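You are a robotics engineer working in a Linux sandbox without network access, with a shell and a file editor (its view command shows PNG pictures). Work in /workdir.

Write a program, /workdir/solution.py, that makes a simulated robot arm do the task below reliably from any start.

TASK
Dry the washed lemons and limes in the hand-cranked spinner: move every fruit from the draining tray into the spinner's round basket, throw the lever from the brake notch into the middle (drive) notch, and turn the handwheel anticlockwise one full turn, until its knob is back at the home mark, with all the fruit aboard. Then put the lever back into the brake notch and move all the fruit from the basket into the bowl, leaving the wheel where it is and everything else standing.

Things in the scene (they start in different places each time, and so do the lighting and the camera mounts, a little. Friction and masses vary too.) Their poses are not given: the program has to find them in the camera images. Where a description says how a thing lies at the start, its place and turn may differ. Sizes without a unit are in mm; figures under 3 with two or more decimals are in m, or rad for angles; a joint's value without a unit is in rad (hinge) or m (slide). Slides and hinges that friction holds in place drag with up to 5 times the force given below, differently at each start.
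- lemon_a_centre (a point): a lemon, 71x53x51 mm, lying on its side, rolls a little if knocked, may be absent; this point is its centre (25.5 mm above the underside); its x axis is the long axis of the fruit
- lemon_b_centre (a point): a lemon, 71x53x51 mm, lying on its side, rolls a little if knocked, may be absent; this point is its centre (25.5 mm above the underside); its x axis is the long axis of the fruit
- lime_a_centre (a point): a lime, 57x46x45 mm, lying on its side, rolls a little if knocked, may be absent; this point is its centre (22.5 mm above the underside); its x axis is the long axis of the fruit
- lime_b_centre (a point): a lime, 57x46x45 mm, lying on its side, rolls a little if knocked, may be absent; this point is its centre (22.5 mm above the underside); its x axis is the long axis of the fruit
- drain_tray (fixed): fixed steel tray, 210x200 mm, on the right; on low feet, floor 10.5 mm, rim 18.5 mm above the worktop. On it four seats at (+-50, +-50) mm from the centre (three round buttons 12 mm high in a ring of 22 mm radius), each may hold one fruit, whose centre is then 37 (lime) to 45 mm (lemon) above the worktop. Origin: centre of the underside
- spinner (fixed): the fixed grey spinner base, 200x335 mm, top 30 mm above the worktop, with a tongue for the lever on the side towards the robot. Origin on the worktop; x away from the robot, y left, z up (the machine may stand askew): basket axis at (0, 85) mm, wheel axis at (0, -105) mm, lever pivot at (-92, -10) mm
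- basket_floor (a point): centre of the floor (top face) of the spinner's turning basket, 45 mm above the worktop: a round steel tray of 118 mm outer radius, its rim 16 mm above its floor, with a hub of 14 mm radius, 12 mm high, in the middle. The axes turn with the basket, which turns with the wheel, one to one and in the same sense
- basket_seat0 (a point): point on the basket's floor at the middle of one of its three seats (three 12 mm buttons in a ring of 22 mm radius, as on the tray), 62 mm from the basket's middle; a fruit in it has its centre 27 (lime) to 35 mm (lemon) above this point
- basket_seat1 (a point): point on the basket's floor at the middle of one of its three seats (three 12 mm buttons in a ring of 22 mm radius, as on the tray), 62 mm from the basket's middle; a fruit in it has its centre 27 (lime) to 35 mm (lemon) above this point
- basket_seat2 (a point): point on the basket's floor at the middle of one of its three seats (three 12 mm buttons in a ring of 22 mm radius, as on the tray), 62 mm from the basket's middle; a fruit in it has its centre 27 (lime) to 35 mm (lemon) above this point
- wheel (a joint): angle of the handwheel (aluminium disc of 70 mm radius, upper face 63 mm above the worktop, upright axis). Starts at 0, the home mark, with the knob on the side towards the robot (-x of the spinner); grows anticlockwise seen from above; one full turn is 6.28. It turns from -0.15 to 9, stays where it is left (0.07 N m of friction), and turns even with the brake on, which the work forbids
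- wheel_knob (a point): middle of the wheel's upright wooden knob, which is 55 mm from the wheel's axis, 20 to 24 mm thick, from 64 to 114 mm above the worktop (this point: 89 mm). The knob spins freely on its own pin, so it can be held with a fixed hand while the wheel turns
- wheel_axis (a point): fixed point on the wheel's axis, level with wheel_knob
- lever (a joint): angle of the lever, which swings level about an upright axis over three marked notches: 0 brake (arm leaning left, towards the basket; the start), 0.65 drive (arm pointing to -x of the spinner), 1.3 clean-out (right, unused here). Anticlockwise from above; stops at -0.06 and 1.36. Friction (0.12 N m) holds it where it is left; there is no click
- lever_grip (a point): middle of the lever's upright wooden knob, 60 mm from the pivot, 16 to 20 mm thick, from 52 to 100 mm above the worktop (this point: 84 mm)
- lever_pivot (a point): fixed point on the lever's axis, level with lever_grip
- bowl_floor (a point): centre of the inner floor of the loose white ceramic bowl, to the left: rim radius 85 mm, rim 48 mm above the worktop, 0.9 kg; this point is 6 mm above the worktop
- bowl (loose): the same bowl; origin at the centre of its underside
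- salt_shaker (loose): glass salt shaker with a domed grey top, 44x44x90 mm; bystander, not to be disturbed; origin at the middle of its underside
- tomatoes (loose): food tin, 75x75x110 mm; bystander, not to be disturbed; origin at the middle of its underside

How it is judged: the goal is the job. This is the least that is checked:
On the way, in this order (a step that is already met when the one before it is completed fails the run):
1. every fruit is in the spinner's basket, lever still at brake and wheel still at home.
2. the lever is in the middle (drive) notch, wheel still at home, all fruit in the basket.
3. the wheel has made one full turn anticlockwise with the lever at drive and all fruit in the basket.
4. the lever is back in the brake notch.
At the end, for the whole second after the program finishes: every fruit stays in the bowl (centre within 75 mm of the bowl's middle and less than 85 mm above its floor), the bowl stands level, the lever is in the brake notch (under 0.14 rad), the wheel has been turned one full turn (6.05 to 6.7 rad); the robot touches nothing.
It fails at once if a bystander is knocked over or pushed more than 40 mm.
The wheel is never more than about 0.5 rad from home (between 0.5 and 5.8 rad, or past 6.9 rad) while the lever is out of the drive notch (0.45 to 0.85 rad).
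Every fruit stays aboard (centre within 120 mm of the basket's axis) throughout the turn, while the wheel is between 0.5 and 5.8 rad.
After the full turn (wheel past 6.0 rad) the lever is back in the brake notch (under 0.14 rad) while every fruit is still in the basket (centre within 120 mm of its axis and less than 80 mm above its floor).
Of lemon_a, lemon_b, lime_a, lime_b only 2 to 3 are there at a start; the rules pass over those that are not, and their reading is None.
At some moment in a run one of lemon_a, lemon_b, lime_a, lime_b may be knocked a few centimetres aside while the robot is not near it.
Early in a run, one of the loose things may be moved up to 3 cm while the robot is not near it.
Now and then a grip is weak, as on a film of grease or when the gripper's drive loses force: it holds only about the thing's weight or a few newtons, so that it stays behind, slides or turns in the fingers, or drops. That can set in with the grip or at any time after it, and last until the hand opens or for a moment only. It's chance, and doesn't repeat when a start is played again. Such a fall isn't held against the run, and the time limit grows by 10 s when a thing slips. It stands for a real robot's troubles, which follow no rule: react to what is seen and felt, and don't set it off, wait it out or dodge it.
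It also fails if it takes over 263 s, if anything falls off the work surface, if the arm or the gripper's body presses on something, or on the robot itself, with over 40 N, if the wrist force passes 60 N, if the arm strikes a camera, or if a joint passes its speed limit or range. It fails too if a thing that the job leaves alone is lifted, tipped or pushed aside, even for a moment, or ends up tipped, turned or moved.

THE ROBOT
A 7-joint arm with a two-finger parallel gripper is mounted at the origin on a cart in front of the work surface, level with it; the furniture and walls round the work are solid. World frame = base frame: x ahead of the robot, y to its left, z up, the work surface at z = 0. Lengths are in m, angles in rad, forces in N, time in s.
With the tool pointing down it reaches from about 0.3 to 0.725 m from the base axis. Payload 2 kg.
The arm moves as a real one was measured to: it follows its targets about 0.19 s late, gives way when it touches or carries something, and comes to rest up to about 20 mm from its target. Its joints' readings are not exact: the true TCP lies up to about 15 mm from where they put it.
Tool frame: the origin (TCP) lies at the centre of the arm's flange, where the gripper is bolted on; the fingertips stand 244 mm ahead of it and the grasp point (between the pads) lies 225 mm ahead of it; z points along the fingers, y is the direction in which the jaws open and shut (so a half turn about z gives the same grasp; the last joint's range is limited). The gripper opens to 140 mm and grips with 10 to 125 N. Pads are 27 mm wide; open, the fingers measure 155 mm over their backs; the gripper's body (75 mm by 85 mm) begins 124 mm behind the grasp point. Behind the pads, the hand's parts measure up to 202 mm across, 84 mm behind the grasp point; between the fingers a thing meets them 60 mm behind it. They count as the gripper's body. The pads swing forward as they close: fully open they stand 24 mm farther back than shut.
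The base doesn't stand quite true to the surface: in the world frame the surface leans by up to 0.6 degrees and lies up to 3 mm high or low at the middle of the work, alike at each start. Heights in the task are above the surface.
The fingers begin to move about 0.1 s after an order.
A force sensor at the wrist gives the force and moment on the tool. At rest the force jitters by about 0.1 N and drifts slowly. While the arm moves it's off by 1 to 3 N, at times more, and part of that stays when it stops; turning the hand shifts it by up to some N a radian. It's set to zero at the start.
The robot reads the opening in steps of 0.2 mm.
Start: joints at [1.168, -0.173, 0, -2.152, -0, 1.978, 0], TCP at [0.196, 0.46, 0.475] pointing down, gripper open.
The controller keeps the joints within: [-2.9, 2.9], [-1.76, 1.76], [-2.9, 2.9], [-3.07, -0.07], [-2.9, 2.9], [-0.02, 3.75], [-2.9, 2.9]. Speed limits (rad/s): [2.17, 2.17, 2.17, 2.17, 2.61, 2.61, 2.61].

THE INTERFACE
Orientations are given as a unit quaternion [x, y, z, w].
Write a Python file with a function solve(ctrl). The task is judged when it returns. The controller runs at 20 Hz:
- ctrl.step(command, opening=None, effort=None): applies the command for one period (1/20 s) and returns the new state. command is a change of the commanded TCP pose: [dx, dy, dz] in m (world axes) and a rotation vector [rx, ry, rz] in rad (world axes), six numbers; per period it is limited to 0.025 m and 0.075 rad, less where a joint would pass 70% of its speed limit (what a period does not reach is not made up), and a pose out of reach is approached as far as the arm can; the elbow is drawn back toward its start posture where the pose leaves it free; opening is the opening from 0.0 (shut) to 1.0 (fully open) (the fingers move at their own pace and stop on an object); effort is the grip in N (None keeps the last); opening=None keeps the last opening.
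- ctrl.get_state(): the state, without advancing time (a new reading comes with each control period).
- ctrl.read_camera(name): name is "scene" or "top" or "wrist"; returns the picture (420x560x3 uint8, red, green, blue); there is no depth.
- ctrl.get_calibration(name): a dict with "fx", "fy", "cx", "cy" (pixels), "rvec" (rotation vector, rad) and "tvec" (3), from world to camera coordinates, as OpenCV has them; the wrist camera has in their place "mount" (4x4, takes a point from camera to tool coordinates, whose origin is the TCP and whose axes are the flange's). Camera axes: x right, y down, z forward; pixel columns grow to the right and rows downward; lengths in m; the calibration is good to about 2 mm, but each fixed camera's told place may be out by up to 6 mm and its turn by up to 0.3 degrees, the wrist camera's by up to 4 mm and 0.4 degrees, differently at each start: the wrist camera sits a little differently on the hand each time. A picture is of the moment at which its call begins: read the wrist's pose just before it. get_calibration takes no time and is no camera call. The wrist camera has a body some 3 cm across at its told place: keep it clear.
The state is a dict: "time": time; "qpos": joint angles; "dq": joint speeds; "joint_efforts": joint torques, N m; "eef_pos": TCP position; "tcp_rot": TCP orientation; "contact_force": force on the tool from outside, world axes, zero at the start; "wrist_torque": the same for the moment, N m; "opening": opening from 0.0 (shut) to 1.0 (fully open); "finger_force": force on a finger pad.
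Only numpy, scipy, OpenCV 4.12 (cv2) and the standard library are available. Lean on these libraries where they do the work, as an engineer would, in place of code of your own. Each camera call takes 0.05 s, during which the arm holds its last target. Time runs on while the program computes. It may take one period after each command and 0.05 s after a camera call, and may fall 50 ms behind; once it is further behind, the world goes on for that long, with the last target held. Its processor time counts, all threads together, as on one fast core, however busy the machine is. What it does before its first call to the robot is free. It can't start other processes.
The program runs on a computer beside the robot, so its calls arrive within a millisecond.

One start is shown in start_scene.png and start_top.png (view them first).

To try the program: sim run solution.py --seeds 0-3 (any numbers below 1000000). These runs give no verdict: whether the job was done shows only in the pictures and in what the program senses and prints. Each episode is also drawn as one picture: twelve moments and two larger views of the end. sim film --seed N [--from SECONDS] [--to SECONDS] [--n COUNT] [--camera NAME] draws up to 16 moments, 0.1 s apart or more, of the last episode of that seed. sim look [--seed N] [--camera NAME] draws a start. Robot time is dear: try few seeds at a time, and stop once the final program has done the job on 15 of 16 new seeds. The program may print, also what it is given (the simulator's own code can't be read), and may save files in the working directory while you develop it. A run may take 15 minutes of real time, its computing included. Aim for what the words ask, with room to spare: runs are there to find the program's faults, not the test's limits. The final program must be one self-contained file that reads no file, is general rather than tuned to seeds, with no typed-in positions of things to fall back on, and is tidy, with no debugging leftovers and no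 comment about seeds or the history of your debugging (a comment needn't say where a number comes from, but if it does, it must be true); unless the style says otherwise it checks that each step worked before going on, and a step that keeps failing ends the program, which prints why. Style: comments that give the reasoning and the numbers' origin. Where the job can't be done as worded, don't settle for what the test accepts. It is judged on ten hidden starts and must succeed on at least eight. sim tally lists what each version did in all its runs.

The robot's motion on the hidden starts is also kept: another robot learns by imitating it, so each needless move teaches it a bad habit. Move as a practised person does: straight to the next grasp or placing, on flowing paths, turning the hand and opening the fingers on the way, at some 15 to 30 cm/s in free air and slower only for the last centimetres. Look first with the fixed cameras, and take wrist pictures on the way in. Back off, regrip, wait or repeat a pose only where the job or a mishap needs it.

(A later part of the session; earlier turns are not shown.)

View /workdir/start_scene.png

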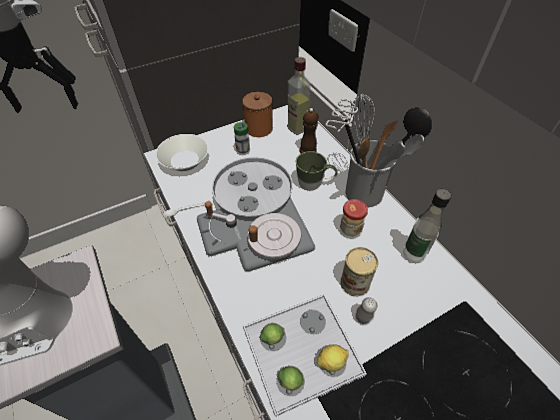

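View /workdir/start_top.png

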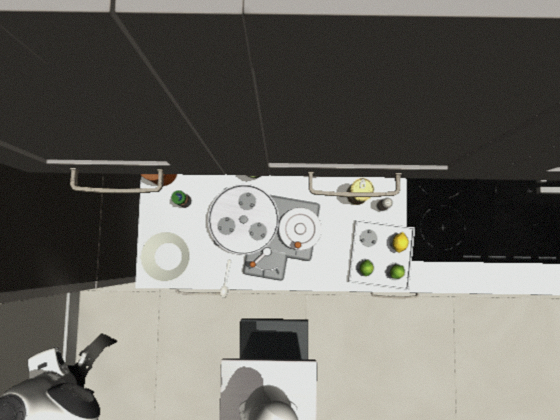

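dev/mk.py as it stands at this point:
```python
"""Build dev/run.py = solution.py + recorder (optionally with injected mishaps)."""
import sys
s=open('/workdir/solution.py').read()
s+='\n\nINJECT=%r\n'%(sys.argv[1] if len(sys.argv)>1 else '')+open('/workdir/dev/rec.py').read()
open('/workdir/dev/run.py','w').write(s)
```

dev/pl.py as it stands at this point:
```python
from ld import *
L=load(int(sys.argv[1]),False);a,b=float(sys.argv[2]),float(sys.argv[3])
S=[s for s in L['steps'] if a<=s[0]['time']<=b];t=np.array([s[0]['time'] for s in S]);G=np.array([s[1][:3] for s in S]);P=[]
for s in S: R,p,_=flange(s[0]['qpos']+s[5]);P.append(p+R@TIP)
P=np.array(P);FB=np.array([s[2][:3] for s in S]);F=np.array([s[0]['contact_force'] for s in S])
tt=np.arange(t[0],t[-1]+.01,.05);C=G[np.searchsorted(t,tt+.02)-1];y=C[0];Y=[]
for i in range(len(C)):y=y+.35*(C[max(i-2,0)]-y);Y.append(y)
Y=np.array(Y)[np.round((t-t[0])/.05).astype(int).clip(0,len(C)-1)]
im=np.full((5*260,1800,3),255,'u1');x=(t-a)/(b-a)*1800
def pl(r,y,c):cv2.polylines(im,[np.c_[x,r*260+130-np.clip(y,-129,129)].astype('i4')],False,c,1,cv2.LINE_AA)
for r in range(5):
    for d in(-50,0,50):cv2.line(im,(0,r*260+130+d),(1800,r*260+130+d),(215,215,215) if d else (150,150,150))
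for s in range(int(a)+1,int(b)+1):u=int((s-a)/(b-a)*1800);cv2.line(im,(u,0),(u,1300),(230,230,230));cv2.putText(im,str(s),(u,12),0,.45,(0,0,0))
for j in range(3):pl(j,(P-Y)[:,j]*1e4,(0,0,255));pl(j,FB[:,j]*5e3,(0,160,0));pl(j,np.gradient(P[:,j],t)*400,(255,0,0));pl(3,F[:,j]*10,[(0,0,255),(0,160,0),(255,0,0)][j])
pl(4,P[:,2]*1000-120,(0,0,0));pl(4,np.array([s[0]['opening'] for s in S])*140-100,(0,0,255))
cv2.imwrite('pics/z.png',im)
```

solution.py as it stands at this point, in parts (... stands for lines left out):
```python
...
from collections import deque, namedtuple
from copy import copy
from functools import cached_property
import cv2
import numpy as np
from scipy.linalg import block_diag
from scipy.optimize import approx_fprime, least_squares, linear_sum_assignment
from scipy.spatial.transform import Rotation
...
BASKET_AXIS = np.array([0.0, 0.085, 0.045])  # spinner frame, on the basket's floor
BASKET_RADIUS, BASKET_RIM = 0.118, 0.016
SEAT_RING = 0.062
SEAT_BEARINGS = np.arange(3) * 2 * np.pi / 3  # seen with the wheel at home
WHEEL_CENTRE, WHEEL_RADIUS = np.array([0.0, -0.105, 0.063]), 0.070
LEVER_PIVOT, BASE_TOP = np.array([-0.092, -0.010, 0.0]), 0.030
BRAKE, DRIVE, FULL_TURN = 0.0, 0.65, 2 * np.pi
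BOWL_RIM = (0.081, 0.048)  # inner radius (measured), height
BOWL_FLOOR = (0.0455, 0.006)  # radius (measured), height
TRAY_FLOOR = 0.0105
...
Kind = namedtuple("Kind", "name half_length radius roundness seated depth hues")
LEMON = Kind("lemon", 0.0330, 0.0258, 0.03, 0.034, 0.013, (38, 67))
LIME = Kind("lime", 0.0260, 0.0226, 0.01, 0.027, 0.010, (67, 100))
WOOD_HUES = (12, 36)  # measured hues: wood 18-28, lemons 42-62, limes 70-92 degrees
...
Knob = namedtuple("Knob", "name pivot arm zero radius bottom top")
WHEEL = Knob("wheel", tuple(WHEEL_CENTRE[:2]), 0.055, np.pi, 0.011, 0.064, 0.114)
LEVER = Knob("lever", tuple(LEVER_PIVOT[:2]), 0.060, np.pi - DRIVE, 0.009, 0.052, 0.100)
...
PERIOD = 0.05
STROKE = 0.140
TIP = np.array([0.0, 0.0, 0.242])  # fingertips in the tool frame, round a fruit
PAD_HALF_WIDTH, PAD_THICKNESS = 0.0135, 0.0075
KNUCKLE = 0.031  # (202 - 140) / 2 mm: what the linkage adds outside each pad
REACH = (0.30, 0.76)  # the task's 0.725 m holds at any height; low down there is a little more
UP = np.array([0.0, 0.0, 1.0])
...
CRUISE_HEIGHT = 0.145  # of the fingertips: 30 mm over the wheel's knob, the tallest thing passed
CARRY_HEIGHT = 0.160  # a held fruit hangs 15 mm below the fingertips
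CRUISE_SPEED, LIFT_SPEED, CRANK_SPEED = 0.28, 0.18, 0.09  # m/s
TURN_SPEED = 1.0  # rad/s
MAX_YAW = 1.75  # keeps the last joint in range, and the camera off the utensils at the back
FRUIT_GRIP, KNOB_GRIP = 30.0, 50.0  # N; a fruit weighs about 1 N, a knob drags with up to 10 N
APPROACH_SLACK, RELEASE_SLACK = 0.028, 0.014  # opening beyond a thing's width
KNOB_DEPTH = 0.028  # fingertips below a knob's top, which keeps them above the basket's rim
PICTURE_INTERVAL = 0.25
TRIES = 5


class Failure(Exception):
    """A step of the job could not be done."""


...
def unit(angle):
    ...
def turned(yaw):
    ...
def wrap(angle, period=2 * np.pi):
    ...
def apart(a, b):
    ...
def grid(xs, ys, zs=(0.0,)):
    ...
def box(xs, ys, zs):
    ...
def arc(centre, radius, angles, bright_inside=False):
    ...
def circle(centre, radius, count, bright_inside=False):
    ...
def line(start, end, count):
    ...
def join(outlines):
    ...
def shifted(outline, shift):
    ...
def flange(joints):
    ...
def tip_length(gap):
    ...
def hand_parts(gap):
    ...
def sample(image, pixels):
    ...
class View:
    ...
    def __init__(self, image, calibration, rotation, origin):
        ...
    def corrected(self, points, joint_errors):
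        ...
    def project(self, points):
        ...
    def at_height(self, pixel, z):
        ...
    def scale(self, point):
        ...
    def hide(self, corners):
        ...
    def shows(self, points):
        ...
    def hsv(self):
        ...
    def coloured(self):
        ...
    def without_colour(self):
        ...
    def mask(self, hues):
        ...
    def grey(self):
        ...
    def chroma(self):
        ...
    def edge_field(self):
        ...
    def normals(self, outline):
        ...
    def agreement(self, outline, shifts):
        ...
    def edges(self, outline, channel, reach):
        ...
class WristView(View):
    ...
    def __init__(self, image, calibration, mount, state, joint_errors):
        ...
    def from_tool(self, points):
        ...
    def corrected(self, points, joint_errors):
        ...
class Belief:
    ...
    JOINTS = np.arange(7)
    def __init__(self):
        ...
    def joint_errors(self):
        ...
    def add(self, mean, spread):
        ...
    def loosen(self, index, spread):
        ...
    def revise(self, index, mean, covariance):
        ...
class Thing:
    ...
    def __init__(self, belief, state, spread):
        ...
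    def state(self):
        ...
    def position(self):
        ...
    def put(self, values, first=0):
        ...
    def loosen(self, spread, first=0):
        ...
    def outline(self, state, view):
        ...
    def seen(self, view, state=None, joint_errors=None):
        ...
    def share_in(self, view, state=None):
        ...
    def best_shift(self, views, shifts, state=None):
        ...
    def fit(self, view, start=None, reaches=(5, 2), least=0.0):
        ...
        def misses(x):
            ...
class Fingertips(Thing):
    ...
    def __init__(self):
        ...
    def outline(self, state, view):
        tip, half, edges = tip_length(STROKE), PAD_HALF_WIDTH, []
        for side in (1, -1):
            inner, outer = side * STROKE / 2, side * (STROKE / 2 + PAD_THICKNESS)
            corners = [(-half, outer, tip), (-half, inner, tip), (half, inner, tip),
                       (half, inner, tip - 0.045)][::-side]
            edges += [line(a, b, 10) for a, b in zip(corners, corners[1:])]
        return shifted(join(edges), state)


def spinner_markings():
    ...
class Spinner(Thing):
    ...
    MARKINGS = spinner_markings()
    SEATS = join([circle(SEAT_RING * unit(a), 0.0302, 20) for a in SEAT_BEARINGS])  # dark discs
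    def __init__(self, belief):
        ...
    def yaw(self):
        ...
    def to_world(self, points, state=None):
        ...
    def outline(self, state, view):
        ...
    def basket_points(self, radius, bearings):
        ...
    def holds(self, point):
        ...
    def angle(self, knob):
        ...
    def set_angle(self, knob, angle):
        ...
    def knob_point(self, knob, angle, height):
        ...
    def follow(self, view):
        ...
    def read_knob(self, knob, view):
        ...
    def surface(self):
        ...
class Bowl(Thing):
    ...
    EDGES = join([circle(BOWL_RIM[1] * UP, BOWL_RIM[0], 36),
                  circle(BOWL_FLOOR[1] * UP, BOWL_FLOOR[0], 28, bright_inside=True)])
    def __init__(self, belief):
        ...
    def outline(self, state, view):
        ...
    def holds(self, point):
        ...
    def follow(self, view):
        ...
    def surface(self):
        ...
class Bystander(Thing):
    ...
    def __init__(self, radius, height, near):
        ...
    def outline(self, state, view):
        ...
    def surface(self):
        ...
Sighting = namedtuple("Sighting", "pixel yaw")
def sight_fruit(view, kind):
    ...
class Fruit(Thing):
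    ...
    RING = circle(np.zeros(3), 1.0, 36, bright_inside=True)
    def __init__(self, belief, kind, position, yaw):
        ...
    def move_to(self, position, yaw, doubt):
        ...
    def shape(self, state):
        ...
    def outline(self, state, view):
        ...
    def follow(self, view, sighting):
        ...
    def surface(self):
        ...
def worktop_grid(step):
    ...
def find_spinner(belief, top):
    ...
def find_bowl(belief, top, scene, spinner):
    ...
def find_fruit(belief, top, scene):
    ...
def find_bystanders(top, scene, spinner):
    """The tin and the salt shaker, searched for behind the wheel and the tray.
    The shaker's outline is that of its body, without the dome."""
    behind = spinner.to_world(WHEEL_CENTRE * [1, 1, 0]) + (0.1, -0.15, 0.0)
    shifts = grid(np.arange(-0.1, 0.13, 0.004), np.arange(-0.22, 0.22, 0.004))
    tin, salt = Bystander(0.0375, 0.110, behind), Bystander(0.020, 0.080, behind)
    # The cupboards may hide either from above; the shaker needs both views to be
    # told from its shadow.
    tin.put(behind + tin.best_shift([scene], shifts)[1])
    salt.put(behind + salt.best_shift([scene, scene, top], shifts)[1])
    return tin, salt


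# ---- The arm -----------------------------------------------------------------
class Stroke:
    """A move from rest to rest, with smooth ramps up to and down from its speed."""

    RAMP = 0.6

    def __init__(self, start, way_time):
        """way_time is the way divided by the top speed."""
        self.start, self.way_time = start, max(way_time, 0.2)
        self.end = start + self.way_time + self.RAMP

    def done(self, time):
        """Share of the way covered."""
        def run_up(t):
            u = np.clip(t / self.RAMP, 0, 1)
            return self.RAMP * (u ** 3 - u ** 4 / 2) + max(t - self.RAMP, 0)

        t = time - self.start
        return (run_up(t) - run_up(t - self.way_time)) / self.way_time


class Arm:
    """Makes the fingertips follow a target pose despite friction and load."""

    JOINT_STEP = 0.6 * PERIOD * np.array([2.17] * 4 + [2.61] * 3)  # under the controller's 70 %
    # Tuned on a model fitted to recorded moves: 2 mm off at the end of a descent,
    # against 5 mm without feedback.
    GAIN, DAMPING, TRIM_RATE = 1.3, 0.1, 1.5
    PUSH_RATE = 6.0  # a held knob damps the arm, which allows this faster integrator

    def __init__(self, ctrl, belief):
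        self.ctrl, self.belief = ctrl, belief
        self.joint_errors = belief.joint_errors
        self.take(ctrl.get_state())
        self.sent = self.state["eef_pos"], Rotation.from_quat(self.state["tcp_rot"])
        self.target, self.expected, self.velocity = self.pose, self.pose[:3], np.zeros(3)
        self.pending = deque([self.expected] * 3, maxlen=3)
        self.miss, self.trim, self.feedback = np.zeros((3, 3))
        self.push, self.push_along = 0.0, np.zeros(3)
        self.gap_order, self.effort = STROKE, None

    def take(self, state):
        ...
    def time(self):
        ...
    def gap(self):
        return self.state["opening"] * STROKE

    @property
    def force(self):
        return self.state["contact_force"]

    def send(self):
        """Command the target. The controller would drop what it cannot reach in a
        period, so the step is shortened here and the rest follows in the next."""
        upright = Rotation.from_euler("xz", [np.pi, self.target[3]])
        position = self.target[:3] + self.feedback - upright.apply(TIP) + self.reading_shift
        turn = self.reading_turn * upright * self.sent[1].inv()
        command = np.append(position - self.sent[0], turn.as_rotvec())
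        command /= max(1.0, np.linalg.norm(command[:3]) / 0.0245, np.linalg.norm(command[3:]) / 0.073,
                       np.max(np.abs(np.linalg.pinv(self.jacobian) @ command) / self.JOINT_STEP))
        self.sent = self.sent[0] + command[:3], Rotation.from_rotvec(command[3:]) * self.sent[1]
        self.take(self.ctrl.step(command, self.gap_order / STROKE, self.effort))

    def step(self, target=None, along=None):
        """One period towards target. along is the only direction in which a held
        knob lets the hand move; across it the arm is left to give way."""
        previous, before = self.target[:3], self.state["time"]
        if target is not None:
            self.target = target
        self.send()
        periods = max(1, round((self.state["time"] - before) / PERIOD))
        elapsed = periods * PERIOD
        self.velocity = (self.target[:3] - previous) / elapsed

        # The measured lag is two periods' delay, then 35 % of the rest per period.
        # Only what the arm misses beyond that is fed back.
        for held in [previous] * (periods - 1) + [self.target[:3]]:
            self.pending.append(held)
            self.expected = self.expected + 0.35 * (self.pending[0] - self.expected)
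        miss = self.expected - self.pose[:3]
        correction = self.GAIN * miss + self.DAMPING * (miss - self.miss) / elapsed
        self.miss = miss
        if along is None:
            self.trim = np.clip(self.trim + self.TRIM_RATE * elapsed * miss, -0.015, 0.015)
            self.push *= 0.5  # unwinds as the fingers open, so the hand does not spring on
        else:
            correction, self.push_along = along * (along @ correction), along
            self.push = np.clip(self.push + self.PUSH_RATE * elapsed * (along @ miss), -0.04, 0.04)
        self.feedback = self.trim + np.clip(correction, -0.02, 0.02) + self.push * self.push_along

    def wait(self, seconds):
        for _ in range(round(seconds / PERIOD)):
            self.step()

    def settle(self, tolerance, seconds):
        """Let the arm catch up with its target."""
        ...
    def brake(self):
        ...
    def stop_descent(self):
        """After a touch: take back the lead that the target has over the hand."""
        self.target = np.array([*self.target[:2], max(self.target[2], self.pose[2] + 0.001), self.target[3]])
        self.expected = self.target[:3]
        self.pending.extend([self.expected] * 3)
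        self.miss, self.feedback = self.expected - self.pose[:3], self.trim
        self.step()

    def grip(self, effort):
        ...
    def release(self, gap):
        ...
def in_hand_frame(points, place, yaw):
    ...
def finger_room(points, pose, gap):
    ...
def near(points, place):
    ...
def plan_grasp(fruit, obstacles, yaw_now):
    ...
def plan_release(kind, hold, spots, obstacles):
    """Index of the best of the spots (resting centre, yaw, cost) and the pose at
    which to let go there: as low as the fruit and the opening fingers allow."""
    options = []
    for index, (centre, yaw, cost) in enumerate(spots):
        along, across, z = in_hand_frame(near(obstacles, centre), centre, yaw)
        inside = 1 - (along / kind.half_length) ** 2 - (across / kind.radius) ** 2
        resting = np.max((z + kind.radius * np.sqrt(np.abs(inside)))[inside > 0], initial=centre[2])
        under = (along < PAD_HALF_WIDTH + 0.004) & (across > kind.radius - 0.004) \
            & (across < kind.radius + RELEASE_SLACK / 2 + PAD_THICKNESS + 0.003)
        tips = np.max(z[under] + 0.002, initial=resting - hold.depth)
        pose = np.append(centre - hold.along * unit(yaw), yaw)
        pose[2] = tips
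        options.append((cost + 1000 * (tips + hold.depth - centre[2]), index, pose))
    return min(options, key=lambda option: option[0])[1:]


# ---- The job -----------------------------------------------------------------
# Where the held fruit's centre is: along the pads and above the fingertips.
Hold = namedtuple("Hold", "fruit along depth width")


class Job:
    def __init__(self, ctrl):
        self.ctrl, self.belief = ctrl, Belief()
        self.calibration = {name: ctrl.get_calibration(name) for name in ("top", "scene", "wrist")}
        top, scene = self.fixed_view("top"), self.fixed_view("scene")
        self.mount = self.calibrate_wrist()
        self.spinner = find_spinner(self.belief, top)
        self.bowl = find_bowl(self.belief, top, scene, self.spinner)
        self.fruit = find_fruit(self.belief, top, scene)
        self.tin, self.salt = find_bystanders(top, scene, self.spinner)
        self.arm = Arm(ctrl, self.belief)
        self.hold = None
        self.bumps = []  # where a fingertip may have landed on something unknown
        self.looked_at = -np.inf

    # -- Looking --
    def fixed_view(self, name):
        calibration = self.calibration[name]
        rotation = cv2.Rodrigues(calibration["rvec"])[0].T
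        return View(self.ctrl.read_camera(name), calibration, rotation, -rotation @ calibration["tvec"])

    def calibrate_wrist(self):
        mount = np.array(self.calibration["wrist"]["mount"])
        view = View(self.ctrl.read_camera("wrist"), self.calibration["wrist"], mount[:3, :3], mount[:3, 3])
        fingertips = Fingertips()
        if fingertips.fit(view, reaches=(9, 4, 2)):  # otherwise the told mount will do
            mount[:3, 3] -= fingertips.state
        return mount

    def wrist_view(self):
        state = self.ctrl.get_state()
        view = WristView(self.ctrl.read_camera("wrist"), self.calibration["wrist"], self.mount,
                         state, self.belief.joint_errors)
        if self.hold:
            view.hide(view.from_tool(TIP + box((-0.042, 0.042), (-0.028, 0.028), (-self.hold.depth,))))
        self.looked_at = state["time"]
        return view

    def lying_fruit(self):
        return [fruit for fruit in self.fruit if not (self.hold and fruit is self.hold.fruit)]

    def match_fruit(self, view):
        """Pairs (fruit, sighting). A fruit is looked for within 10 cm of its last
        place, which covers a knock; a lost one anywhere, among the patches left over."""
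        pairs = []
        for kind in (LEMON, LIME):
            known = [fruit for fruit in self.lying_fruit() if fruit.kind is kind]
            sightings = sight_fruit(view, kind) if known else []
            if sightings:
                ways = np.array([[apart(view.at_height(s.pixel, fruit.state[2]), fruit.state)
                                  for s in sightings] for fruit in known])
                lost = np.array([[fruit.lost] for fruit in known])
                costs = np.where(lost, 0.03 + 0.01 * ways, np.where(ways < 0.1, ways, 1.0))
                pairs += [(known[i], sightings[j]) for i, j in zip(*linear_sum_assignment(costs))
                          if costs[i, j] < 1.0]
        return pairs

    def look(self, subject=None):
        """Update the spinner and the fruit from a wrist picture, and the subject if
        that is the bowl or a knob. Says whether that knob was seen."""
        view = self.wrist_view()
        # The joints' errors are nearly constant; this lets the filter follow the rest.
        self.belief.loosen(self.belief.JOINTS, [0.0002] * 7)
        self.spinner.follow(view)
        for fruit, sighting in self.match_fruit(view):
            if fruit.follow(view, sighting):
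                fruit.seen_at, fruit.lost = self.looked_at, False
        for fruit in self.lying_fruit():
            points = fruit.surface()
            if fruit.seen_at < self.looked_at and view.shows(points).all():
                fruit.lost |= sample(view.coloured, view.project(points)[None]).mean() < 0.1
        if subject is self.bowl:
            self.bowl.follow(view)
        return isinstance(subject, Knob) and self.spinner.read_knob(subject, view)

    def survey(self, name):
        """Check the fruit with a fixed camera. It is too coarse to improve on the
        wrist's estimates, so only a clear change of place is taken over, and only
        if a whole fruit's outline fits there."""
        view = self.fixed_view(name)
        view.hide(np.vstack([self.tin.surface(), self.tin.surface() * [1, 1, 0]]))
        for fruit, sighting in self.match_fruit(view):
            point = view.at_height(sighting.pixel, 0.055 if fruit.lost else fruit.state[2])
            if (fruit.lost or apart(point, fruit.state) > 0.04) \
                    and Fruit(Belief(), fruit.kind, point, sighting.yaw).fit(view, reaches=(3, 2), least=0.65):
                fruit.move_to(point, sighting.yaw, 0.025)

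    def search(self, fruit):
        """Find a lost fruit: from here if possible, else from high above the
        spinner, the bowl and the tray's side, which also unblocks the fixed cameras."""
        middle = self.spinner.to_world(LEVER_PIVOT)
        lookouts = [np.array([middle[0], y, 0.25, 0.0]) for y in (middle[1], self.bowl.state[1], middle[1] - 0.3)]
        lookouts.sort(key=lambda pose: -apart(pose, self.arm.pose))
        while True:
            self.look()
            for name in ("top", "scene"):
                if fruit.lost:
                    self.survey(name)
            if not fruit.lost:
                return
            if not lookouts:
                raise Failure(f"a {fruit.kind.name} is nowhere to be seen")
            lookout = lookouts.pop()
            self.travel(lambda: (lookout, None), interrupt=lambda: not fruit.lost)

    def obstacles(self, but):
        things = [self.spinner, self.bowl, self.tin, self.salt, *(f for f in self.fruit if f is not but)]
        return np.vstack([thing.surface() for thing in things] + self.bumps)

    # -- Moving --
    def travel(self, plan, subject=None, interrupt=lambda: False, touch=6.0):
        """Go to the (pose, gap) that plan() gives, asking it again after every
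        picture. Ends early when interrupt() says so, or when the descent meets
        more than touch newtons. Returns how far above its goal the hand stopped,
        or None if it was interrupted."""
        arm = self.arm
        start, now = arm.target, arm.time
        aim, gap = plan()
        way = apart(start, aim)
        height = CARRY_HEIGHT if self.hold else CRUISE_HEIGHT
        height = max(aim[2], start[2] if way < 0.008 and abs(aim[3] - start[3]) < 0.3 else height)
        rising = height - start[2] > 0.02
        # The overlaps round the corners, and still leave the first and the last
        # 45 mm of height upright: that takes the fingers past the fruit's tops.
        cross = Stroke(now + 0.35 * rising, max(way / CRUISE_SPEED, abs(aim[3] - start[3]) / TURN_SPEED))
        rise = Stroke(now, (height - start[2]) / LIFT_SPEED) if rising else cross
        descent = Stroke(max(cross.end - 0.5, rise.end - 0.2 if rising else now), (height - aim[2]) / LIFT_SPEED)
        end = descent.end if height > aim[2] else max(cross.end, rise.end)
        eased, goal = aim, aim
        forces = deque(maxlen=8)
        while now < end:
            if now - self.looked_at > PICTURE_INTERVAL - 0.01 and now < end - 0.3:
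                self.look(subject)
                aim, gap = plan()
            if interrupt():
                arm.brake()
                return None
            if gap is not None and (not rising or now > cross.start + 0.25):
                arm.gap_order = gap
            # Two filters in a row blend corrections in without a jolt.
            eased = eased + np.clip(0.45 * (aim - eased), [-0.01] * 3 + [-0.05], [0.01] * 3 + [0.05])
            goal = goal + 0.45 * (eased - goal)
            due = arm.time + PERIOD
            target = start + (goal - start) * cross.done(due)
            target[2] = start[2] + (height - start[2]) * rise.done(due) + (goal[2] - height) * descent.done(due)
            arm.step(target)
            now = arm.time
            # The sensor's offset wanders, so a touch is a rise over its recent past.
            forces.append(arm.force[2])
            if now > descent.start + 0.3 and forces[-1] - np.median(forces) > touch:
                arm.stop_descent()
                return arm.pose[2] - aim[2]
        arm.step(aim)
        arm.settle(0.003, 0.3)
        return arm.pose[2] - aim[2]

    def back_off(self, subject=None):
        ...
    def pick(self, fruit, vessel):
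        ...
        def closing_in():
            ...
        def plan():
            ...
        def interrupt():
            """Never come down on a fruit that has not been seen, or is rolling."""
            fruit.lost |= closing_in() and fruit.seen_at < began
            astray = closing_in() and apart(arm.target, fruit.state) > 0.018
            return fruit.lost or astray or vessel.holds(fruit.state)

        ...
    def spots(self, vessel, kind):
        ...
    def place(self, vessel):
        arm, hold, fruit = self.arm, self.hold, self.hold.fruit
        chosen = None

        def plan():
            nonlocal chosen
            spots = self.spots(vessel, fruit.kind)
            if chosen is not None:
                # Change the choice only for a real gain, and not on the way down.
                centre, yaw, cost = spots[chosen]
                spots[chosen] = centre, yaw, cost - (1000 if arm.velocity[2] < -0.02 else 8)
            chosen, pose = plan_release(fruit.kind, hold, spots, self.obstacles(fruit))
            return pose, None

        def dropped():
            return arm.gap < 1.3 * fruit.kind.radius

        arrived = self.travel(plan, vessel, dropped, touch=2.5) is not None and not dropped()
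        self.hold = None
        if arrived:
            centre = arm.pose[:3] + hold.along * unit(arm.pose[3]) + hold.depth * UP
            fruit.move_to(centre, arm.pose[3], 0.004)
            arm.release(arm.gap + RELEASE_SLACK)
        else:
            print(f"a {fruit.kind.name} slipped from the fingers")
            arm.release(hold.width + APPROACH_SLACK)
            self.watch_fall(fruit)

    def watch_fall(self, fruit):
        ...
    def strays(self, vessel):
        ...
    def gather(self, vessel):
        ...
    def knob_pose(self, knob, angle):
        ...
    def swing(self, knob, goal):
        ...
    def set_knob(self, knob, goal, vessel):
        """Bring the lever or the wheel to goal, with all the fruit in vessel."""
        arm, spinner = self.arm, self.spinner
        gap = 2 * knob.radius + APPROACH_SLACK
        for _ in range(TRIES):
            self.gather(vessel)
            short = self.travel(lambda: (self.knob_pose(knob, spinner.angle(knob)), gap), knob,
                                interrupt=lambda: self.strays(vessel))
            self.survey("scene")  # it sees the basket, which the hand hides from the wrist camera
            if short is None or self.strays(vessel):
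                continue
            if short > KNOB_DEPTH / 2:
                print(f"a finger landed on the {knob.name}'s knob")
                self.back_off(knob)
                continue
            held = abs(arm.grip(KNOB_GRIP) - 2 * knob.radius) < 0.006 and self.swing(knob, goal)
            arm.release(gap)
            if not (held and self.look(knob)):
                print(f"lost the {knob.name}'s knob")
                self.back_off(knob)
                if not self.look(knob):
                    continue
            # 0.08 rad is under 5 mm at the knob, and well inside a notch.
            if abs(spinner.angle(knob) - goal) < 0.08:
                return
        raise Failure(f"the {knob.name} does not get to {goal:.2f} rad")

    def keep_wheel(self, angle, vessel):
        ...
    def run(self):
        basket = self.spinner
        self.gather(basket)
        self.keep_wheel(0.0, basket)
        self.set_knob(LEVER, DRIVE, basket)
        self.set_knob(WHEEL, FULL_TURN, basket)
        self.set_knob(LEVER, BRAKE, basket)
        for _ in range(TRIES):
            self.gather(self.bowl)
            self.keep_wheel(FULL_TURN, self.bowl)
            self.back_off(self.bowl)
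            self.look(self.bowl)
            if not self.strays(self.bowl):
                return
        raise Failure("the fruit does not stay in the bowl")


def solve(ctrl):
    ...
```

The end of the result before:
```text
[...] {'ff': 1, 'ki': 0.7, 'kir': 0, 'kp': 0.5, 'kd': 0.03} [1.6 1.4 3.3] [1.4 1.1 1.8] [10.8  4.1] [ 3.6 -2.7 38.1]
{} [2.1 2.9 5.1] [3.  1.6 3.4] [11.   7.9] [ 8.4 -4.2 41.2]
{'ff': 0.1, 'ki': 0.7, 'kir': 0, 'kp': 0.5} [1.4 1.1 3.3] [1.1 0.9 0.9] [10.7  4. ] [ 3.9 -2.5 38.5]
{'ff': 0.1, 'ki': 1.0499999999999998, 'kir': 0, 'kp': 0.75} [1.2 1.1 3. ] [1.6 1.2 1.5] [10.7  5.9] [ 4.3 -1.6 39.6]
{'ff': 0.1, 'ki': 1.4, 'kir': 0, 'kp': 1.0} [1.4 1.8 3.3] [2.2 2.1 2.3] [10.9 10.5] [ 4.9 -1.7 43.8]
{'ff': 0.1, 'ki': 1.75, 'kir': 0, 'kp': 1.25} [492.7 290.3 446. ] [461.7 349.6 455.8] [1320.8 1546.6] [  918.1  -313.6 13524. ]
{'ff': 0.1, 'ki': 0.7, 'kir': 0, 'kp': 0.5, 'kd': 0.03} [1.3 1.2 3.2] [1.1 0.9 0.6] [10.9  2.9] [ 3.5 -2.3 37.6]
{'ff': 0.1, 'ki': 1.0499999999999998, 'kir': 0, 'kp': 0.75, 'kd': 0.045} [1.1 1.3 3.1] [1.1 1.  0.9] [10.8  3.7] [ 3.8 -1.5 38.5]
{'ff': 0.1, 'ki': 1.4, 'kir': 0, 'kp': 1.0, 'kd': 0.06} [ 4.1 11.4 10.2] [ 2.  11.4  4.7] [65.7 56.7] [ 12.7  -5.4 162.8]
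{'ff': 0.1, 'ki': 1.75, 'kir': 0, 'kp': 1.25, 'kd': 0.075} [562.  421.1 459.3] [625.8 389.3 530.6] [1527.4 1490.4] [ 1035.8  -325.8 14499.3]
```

```bash
cd /workdir; cat > dev/ed.py <<'E'
class Ed:
    def __init__(s,f): s.f=f;s.s=open(f).read()
    def cut(s,a,b,new):
        i=s.s.index(a);j=s.s.index(b,i);s.s=s.s[:i]+new+s.s[j:]
    def rep(s,a,b):
        assert s.s.count(a)==1,(s.s.count(a),a);s.s=s.s.replace(a,b)
    def save(s): open(s.f,'w').write(s.s)
E
PYTHONPATH=dev python3 - <<'E'
from ed import Ed
e=Ed('solution.py')
e.cut("    # Tuned on a model fitted to recorded moves","    def __init__(self, ctrl, belief)",'''    # Stiffness and friction are from a model fitted to recorded moves. The friction
    # (N m) is 80 % of the fitted one, so that making up for it does not overshoot.
    JOINT_STIFFNESS = np.diag([40.0, 30, 50, 25, 35, 25, 10])
    TOOL_STIFFNESS = np.diag([320.0] * 3 + [13.0] * 3)
    FRICTION = np.array([0.45, 0.9, 0.45, 0.55, 0.7, 0.55, 0.36])
    GAIN, TRIM_RATE = 0.5, 0.7  # half of what makes that model ring at 2 Hz
    PUSH_RATE = 4.0  # a held knob damps the arm, which allows this faster integrator

''')
e.rep("self.miss, self.trim, self.feedback = np.zeros((3, 3))","self.trim, self.feedback, self.heading = np.zeros(3), np.zeros(3), np.zeros(7)")
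e.cut("    def send(self):","        command = np.append(position - self.sent[0]",'''    def send(self, move):
        """Command the target, which has just changed by move."""
        # Lean into each joint's friction, the way that joint was last asked to turn.
        jacobian, inverse = self.jacobian, np.linalg.pinv(self.jacobian)
        self.heading = np.clip(self.heading + inverse @ [*move[:3], 0, 0, move[3]] / 0.004, -1, 1)
        stiffness = self.JOINT_STIFFNESS + jacobian.T @ self.TOOL_STIFFNESS @ jacobian
        lean = jacobian @ np.linalg.solve(stiffness, self.FRICTION * self.heading)

        upright = Rotation.from_euler("xz", [np.pi, self.target[3]])
        position = self.target[:3] - upright.apply(TIP) + self.reading_shift + self.feedback + lean[:3]
        turn = Rotation.from_rotvec(lean[3:]) * self.reading_turn * upright * self.sent[1].inv()
        # The controller would drop what it cannot reach in a period, so the step
        # is shortened here and the rest follows in the next.
''')
e.rep("np.abs(np.linalg.pinv(self.jacobian) @ command)","np.abs(inverse @ command)")
e.cut('''        previous, before = self.target[:3], self.state["time"]''',"    def wait(self",'''        previous, before = self.target, self.state["time"]
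        if target is not None:
            self.target = target
        self.send(self.target - previous)
        periods = max(1, round((self.state["time"] - before) / PERIOD))
        elapsed = periods * PERIOD
        self.velocity = (self.target - previous)[:3] / elapsed

        # The measured lag is two periods' delay, then a third of the rest per
        # period. Only what the arm misses beyond that is fed back.
        for held in [previous] * (periods - 1) + [self.target]:
            self.pending.append(held[:3])
            self.expected = self.expected + (self.pending[0] - self.expected) / 3
        miss = self.expected - self.pose[:3]
        if along is None:
            self.trim = np.clip(self.trim + self.TRIM_RATE * elapsed * miss, -0.015, 0.015)
            self.push *= 0.5  # unwinds as the fingers open, so the hand does not spring on
        else:
            miss, self.push_along = along * (along @ miss), along
            self.push = np.clip(self.push + self.PUSH_RATE * elapsed * (along @ miss), -0.045, 0.045)
        self.feedback = self.trim + self.GAIN * miss + self.push * self.push_along

''')
e.rep("        self.miss, self.feedback = self.expected - self.pose[:3], self.trim\n","        self.feedback, self.heading = self.trim, np.zeros(7)\n")
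e.rep('''        tip, half, edges = tip_length(STROKE), PAD_HALF_WIDTH, []
        for side in (1, -1):
            inner, outer = side * STROKE / 2, side * (STROKE / 2 + PAD_THICKNESS)
''','''        # The open pads look 141.6 mm apart: with that the error averages zero over
        # many starts, and the fingertips touch the worktop at the predicted height.
        tip, half, edges = tip_length(STROKE), PAD_HALF_WIDTH, []
        for side in (1, -1):
            inner, outer = side * 0.0708, side * (0.0708 + PAD_THICKNESS)
''')
e.rep("interrupt=lambda: False, touch=6.0):","interrupt=lambda: False, touch=FIRM_TOUCH):")
e.rep('''        picture. Ends early when interrupt() says so, or when the descent meets
        more than touch newtons. Returns how far above its goal the hand stopped,
        or None if it was interrupted."""''','''        picture. Ends early when interrupt() says so, or when the descent meets
        something; in its last 20 mm a force of touch is enough for that. Returns
        how far above its goal the hand stopped, or None if it was interrupted."""''')
e.rep('''            if now > descent.start + 0.3 and forces[-1] - np.median(forces) > touch:
''','''            limit = touch if arm.pose[2] < aim[2] + 0.02 else FIRM_TOUCH
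            if now > descent.start + 0.3 and forces[-1] - np.median(forces) > limit:
''')
e.rep("PICTURE_INTERVAL = 0.25\n","SOFT_TOUCH, FIRM_TOUCH = 2.5, 6.0  # N; in a free descent the reading wanders by 1.5\nPICTURE_INTERVAL = 0.25\n")
e.cut("        arrived = self.travel(plan, vessel, dropped","        self.hold = None\n        if arrived",'''        for _ in range(TRIES):
            short = self.travel(plan, vessel, dropped, SOFT_TOUCH)
            arrived = short is not None and not dropped()
            if not arrived or short < 0.035:  # another fruit may hold it up by that much
                break
            print(f"something is in the way of the {fruit.kind.name}")
            self.bumps.append(arm.pose[:3])
            self.back_off(vessel)
            chosen = None
        else:
            raise Failure(f"there is no place to set the {fruit.kind.name} down")
''')
e.rep("        self.hold = None\n        if arrived","        self.hold, self.bumps = None, []\n        if arrived")
e.rep('''            astray = closing_in() and apart(arm.target, fruit.state) > 0.018
            return fruit.lost or astray or vessel.holds(fruit.state)''','''            astray = apart(arm.target, fruit.state) > 0.018 or abs(arm.target[3] - yaw) > 0.35
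            return fruit.lost or (closing_in() and astray) or vessel.holds(fruit.state)''')
e.save()
E
mv data/run_* data/pic_* data/ev_* data/osc/; python3 dev/mk.py; time sim run dev/run.py --seeds 6-7; tail -n 100 data/ev_*.txt; python3 dev/pl.py 1 0 30
```

View /workdir/pics/z.png

```text
seed 6: ran (46.58 s, 0.28 s of it while the program computed)
  peaks (forces smoothed over 0.04 s; joint_speed as a share of its limit): {'wrist_N': 6.25, 'joint_speed': 0.59}
  printed:
    44.95 !! done: the fruit is spun and lies in the bowl
    log 0
seed 7: ran (73.47 s, 0.32 s of it while the program computed)
  peaks (forces smoothed over 0.04 s; joint_speed as a share of its limit): {'wrist_N': 45.09, 'joint_speed': 0.56}
  printed:
    34.14 !! a finger landed on something beside a lemon
    71.79 !! done: the fruit is spun and lies in the bowl
    log 1
seed 6 drawn, picture: /workdir/pics/film_27_6.png
seed 7 drawn, picture: /workdir/pics/film_27_7.png
2 run
==> data/ev_0.txt <==
5.05 travel -7.1 pose [ 550.5 -316.4   26.1 1648.2] err [ 0.9  0.6 -7.1  0.3] F [-1.3  0.1  0.1]
5.35 pick lemon True [ 549.6 -317.    46.1 1627.3  978.6] [ 0.3 17.9 49.9] F [-1.4  0.  -0.3]
8.70 travel -0.2 pose [545.9  11.   61.6 -41.9] err [-1.3 -0.2 -0.2 10.8] F [ 0.9 -1.3 -0.9]
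8.95 placed; wheel 0.000
12.25 travel -0.5 pose [ 546.9 -415.4   30.1  550.9] err [ 0.1  1.  -0.5  5.3] F [ 0.4 -1.1 -0.5]
12.55 pick lime True [  546.8  -416.5    40.6 -2608.2   995.1] [-3.  10.6 42.9] F [ 0.3 -0.3  3.6]
16.15 travel 0.3 pose [554.5 118.4  61.5 -46.5] err [-1.3  0.3  0.3  6.8] F [ 0.2 -0.7 -0.2]
16.40 placed; wheel -0.002
18.75 travel -1.0 pose [ 434.     9.9   71.5 -658.8] err [-2.7 -0.5 -1.   4.1] F [ 0.5 -2.3  0.1]
20.50 swing lever True 0.631 gap 16.9 F [ 0.4 -0.9 -1.1] trim [-0.4 -3.1  4.5]
20.80 set lever 0.631
22.75 travel 0.2 pose [ 515.6 -125.6   88.   -59.6] err [-0.3 -2.2  0.2 -6.7] F [ 0.9 -1.5 -0.5]
28.00 swing wheel True 6.266 gap 20.5 F [ 3.1  0.1 -2.9] trim [ 0.2 -4.9  4. ]
28.30 set wheel 6.278
30.45 travel -1.7 pose [421.8 -21.8  71.1 -75.7] err [-2.3  0.3 -1.7 -3.6] F [ 0.6 -1.6  0.4]
32.30 swing lever True 0.019 gap 16.9 F [-3.1 -3.5  1.3] trim [5.2 5.1 4.3]
32.60 set lever 0.029
34.95 travel -1.6 pose [542.8  10.5  62.1  -9.2] err [-0.9  0.1 -1.6 -7.5] F [ 0.6 -1.4 -0.8]
35.20 pick lemon True [543.7  10.3  76.7 -53.6 978.8] [ 0.2 14.3 50.4] F [-0.9 -1.5  1.8]
38.15 travel 0.6 pose [615.8 301.5  26.4 -49.3] err [ 0.3 -1.7  0.6  3.7] F [-1.3 -1.8  1.3]
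38.40 placed; wheel 6.282
40.70 travel -0.8 pose [549.9 118.7  61.2 -54.8] err [-2.7  0.4 -0.8  8.8] F [ 0.8 -1.5 -0.5]
41.00 pick lime True [552.6 118.3  72.  -92.8 986.1] [ 1.9 10.7 42.9] F [-0.1 -1.6  1.1]
43.40 travel 2.7 pose [616.3 302.5  62.6 -49.6] err [ 2.1 -0.5 -0.9  4.1] F [ 1.7 -1.6  2.9]
43.65 placed; wheel 6.281
44.90 travel 1.4 pose [614.2 302.8 146.4 -55.1] err [-0.  -0.2  1.4 -1.3] F [ 0.8 -1.4 -0.1]
44.95 !! done: the fruit is spun and lies in the bowl

==> data/ev_1.txt <==
4.79 travel -1.9 pose [ 551.4 -327.2   28.8 -618.8] err [ 0.6  1.3 -1.9 -4.4] F [-0.9 -1.4  0. ]
5.09 pick lemon True [ 550.7 -328.5   43.7 2528.1  976.8] [-1.  16.8 49. ] F [-2.  -1.   1.2]
7.99 travel -0.5 pose [ 559.4   10.2   62.4 -101.2] err [-1.9 -1.5 -0.5  5.8] F [-0.4 -1.3 -0.8]
8.24 placed; wheel 0.000
11.59 travel -0.9 pose [  560.4  -424.1    34.6 -1563.9] err [ 0.5  1.  -0.9  5.3] F [-1.5 -1.6 -0.1]
11.89 pick lemon True [ 559.9 -425.1   48.5 1585.6  987.8] [ 1.4 13.9 49.7] F [-2.4 -1.   1.4]
15.49 travel -0.5 pose [ 567.5  117.5   64.5 -107.7] err [-2.5 -0.7 -1.  -0.1] F [-1.5 -1.   1.7]
15.74 placed; wheel 0.000
19.49 travel 0.2 pose [ 458.7 -432.8   31.9 -919.9] err [-0.5  1.1  0.2 -8.4] F [-1.  -1.6 -0.8]
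19.79 pick lime True [ 459.2 -433.9   41.7 2257.5  993.3] [ 0.1 10.  42.4] F [-3.3  0.7  4.1]
23.34 travel 0.7 pose [ 659.    53.8   63.9 -101.2] err [ 0.6 -0.6  0.7  7.2] F [-0.9 -0.9  1.2]
23.59 placed; wheel 0.002
26.19 travel -2.6 pose [ 445.6   16.4   70.1 -777.4] err [-6.7 -1.8 -2.6  2.3] F [-1.1 -1.3 -0. ]
27.89 swing lever True 0.633 gap 16.9 F [-0.3 -3.  -2.2] trim [-3.1  5.   5.4]
28.19 set lever 0.643
29.89 travel None pose [ 518.5 -120.7  103.8 -115.5] err [-2.8  1.5  7.3 -5.8] F [-0.1 -1.2 -1.1]
30.19 travel None pose [ 519.6 -123.6   96.4 -115.8] err [-1.7 -1.5  2.4 -6. ] F [-0.4 -1.   0.4]
30.19 pick lemon False [  443.5    84.8    73.6 -1733.3   979.1] None F [-0.4 -1.   0.4]
30.24 searched [  461.7    91.3    34.9 -1810.4   977.2]
33.19 travel None pose [466.3  96.3  56.2 544.9] err [ 0.8 -3.4 26.7 17.5] F [-0.  -0.4  4.7]
33.19 pick lemon False [  465.6    99.7    25.7 -2552.2   963.8] None F [-0.  -0.4  4.7]
34.14 travel 42.0 pose [481.1 101.4  54.8 216.6] err [ 15.    1.3  -1.  103. ] F [-9.  -1.1 44.6]
34.14 !! a finger landed on something beside a lemon
35.69 travel -5.9 pose [463.3  99.9 139.1 121.1] err [-2.8 -0.2 -5.9  7.4] F [-0.1 -1.2  0.3]
35.69 pick lemon False [  466.8   100.5    25.7 -2555.1   964. ] None F [-0.1 -1.2  0.3]
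37.69 travel -4.0 pose [463.5 100.    9.   54.9] err [-3.  -0.4 -4.   4.4] F [-0.1 -0.7  0.2]
37.94 pick lemon True [  466.5   100.5    26.  -2573.1   957.2] [ 2.3 16.5 55.4] F [-3.4 -2.   3.3]
40.34 travel 0.1 pose [ 574.9  119.1   63.3 -108.1] err [ 0.6  0.2 -0.9  1.6] F [-0.5 -1.4  1.5]
40.59 placed; wheel -0.076
42.89 travel -1.7 pose [ 520.3 -116.9   86.5 -115.4] err [-1.8  1.  -1.7 -5.8] F [-0.3 -1.5 -1. ]
47.84 swing wheel True 6.263 gap 20.5 F [ 0.9 -0.1 -2.1] trim [-0.7 -0.6  4.9]
48.14 set wheel 6.265
50.14 travel -1.0 pose [ 433.   -16.1   72.1 -121.4] err [-2.6  0.8 -1.  -4.5] F [-0.1 -1.5 -0.4]
51.99 swing lever True 0.020 gap 16.9 F [-2.4 -3.   0.1] trim [4.6 6.4 4.6]
52.29 set lever 0.030
54.44 travel -1.0 pose [ 555.3   12.    67.5 -108.1] err [-0.6  0.5 -1.  -6.1] F [-0.2 -0.7 -1. ]
54.74 pick lemon True [555.9  11.5  81.5 -94.6 959.3] [-0.4 14.6 48.6] F [-0.7 -0.9  0.8]
57.79 travel 0.2 pose [ 634.7  326.2   27.1 -104.5] err [ 0.8 -1.9 -1.   5. ] F [-1.9 -1.2  1.5]
58.04 placed; wheel 6.263
59.64 travel None pose [584.4 132.2 145.  386.8] err [  6.6  13.3   4.6 -24.4] F [-0.2 -2.3  0.9]
59.64 pick lemon False [577.3 116.3  78.5 374.9 971.3] None F [-0.2 -2.3  0.9]
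61.09 travel -1.4 pose [574.2 116.   63.9 436.8] err [-2.5  0.1 -1.4 -6.4] F [-0.1 -1.4  0.3]
61.39 pick lemon True [576.7 116.   78.3 460.  976. ] [ 1.2 13.7 51.8] F [-0.9 -0.3  1.8]
63.94 travel -1.1 pose [ 585.7  355.8   54.1 -103.1] err [-0.6 -0.3 -1.1  7.1] F [-0.5 -0.8 -1.8]
64.19 placed; wheel 6.255
66.89 travel 0.3 pose [ 655.5   53.9   63.8 -318.2] err [-1.4  0.4  0.3 -4.6] F [-0.6 -1.2 -0.2]
67.19 pick lime True [ 656.9   53.5   73.6 -142.8  995.2] [ 0.7  9.6 41.7] F [-2.2 -1.5  3.8]
69.99 travel 1.9 pose [ 631.4  327.1   80.3 -191.8] err [ -1.9  -1.2   1.9 -81.3] F [-0.4 -1.2 -0.5]
70.24 placed; wheel 6.263
71.74 travel 3.1 pose [ 635.   329.4  148.1 -114.2] err [ 1.6  1.1  3.1 -3.7] F [-0.5 -1.4  0.1]
71.79 !! done: the fruit is spun and lies in the bowl

real	5m21.683s
user	0m0.050s
sys	0m0.013s
```

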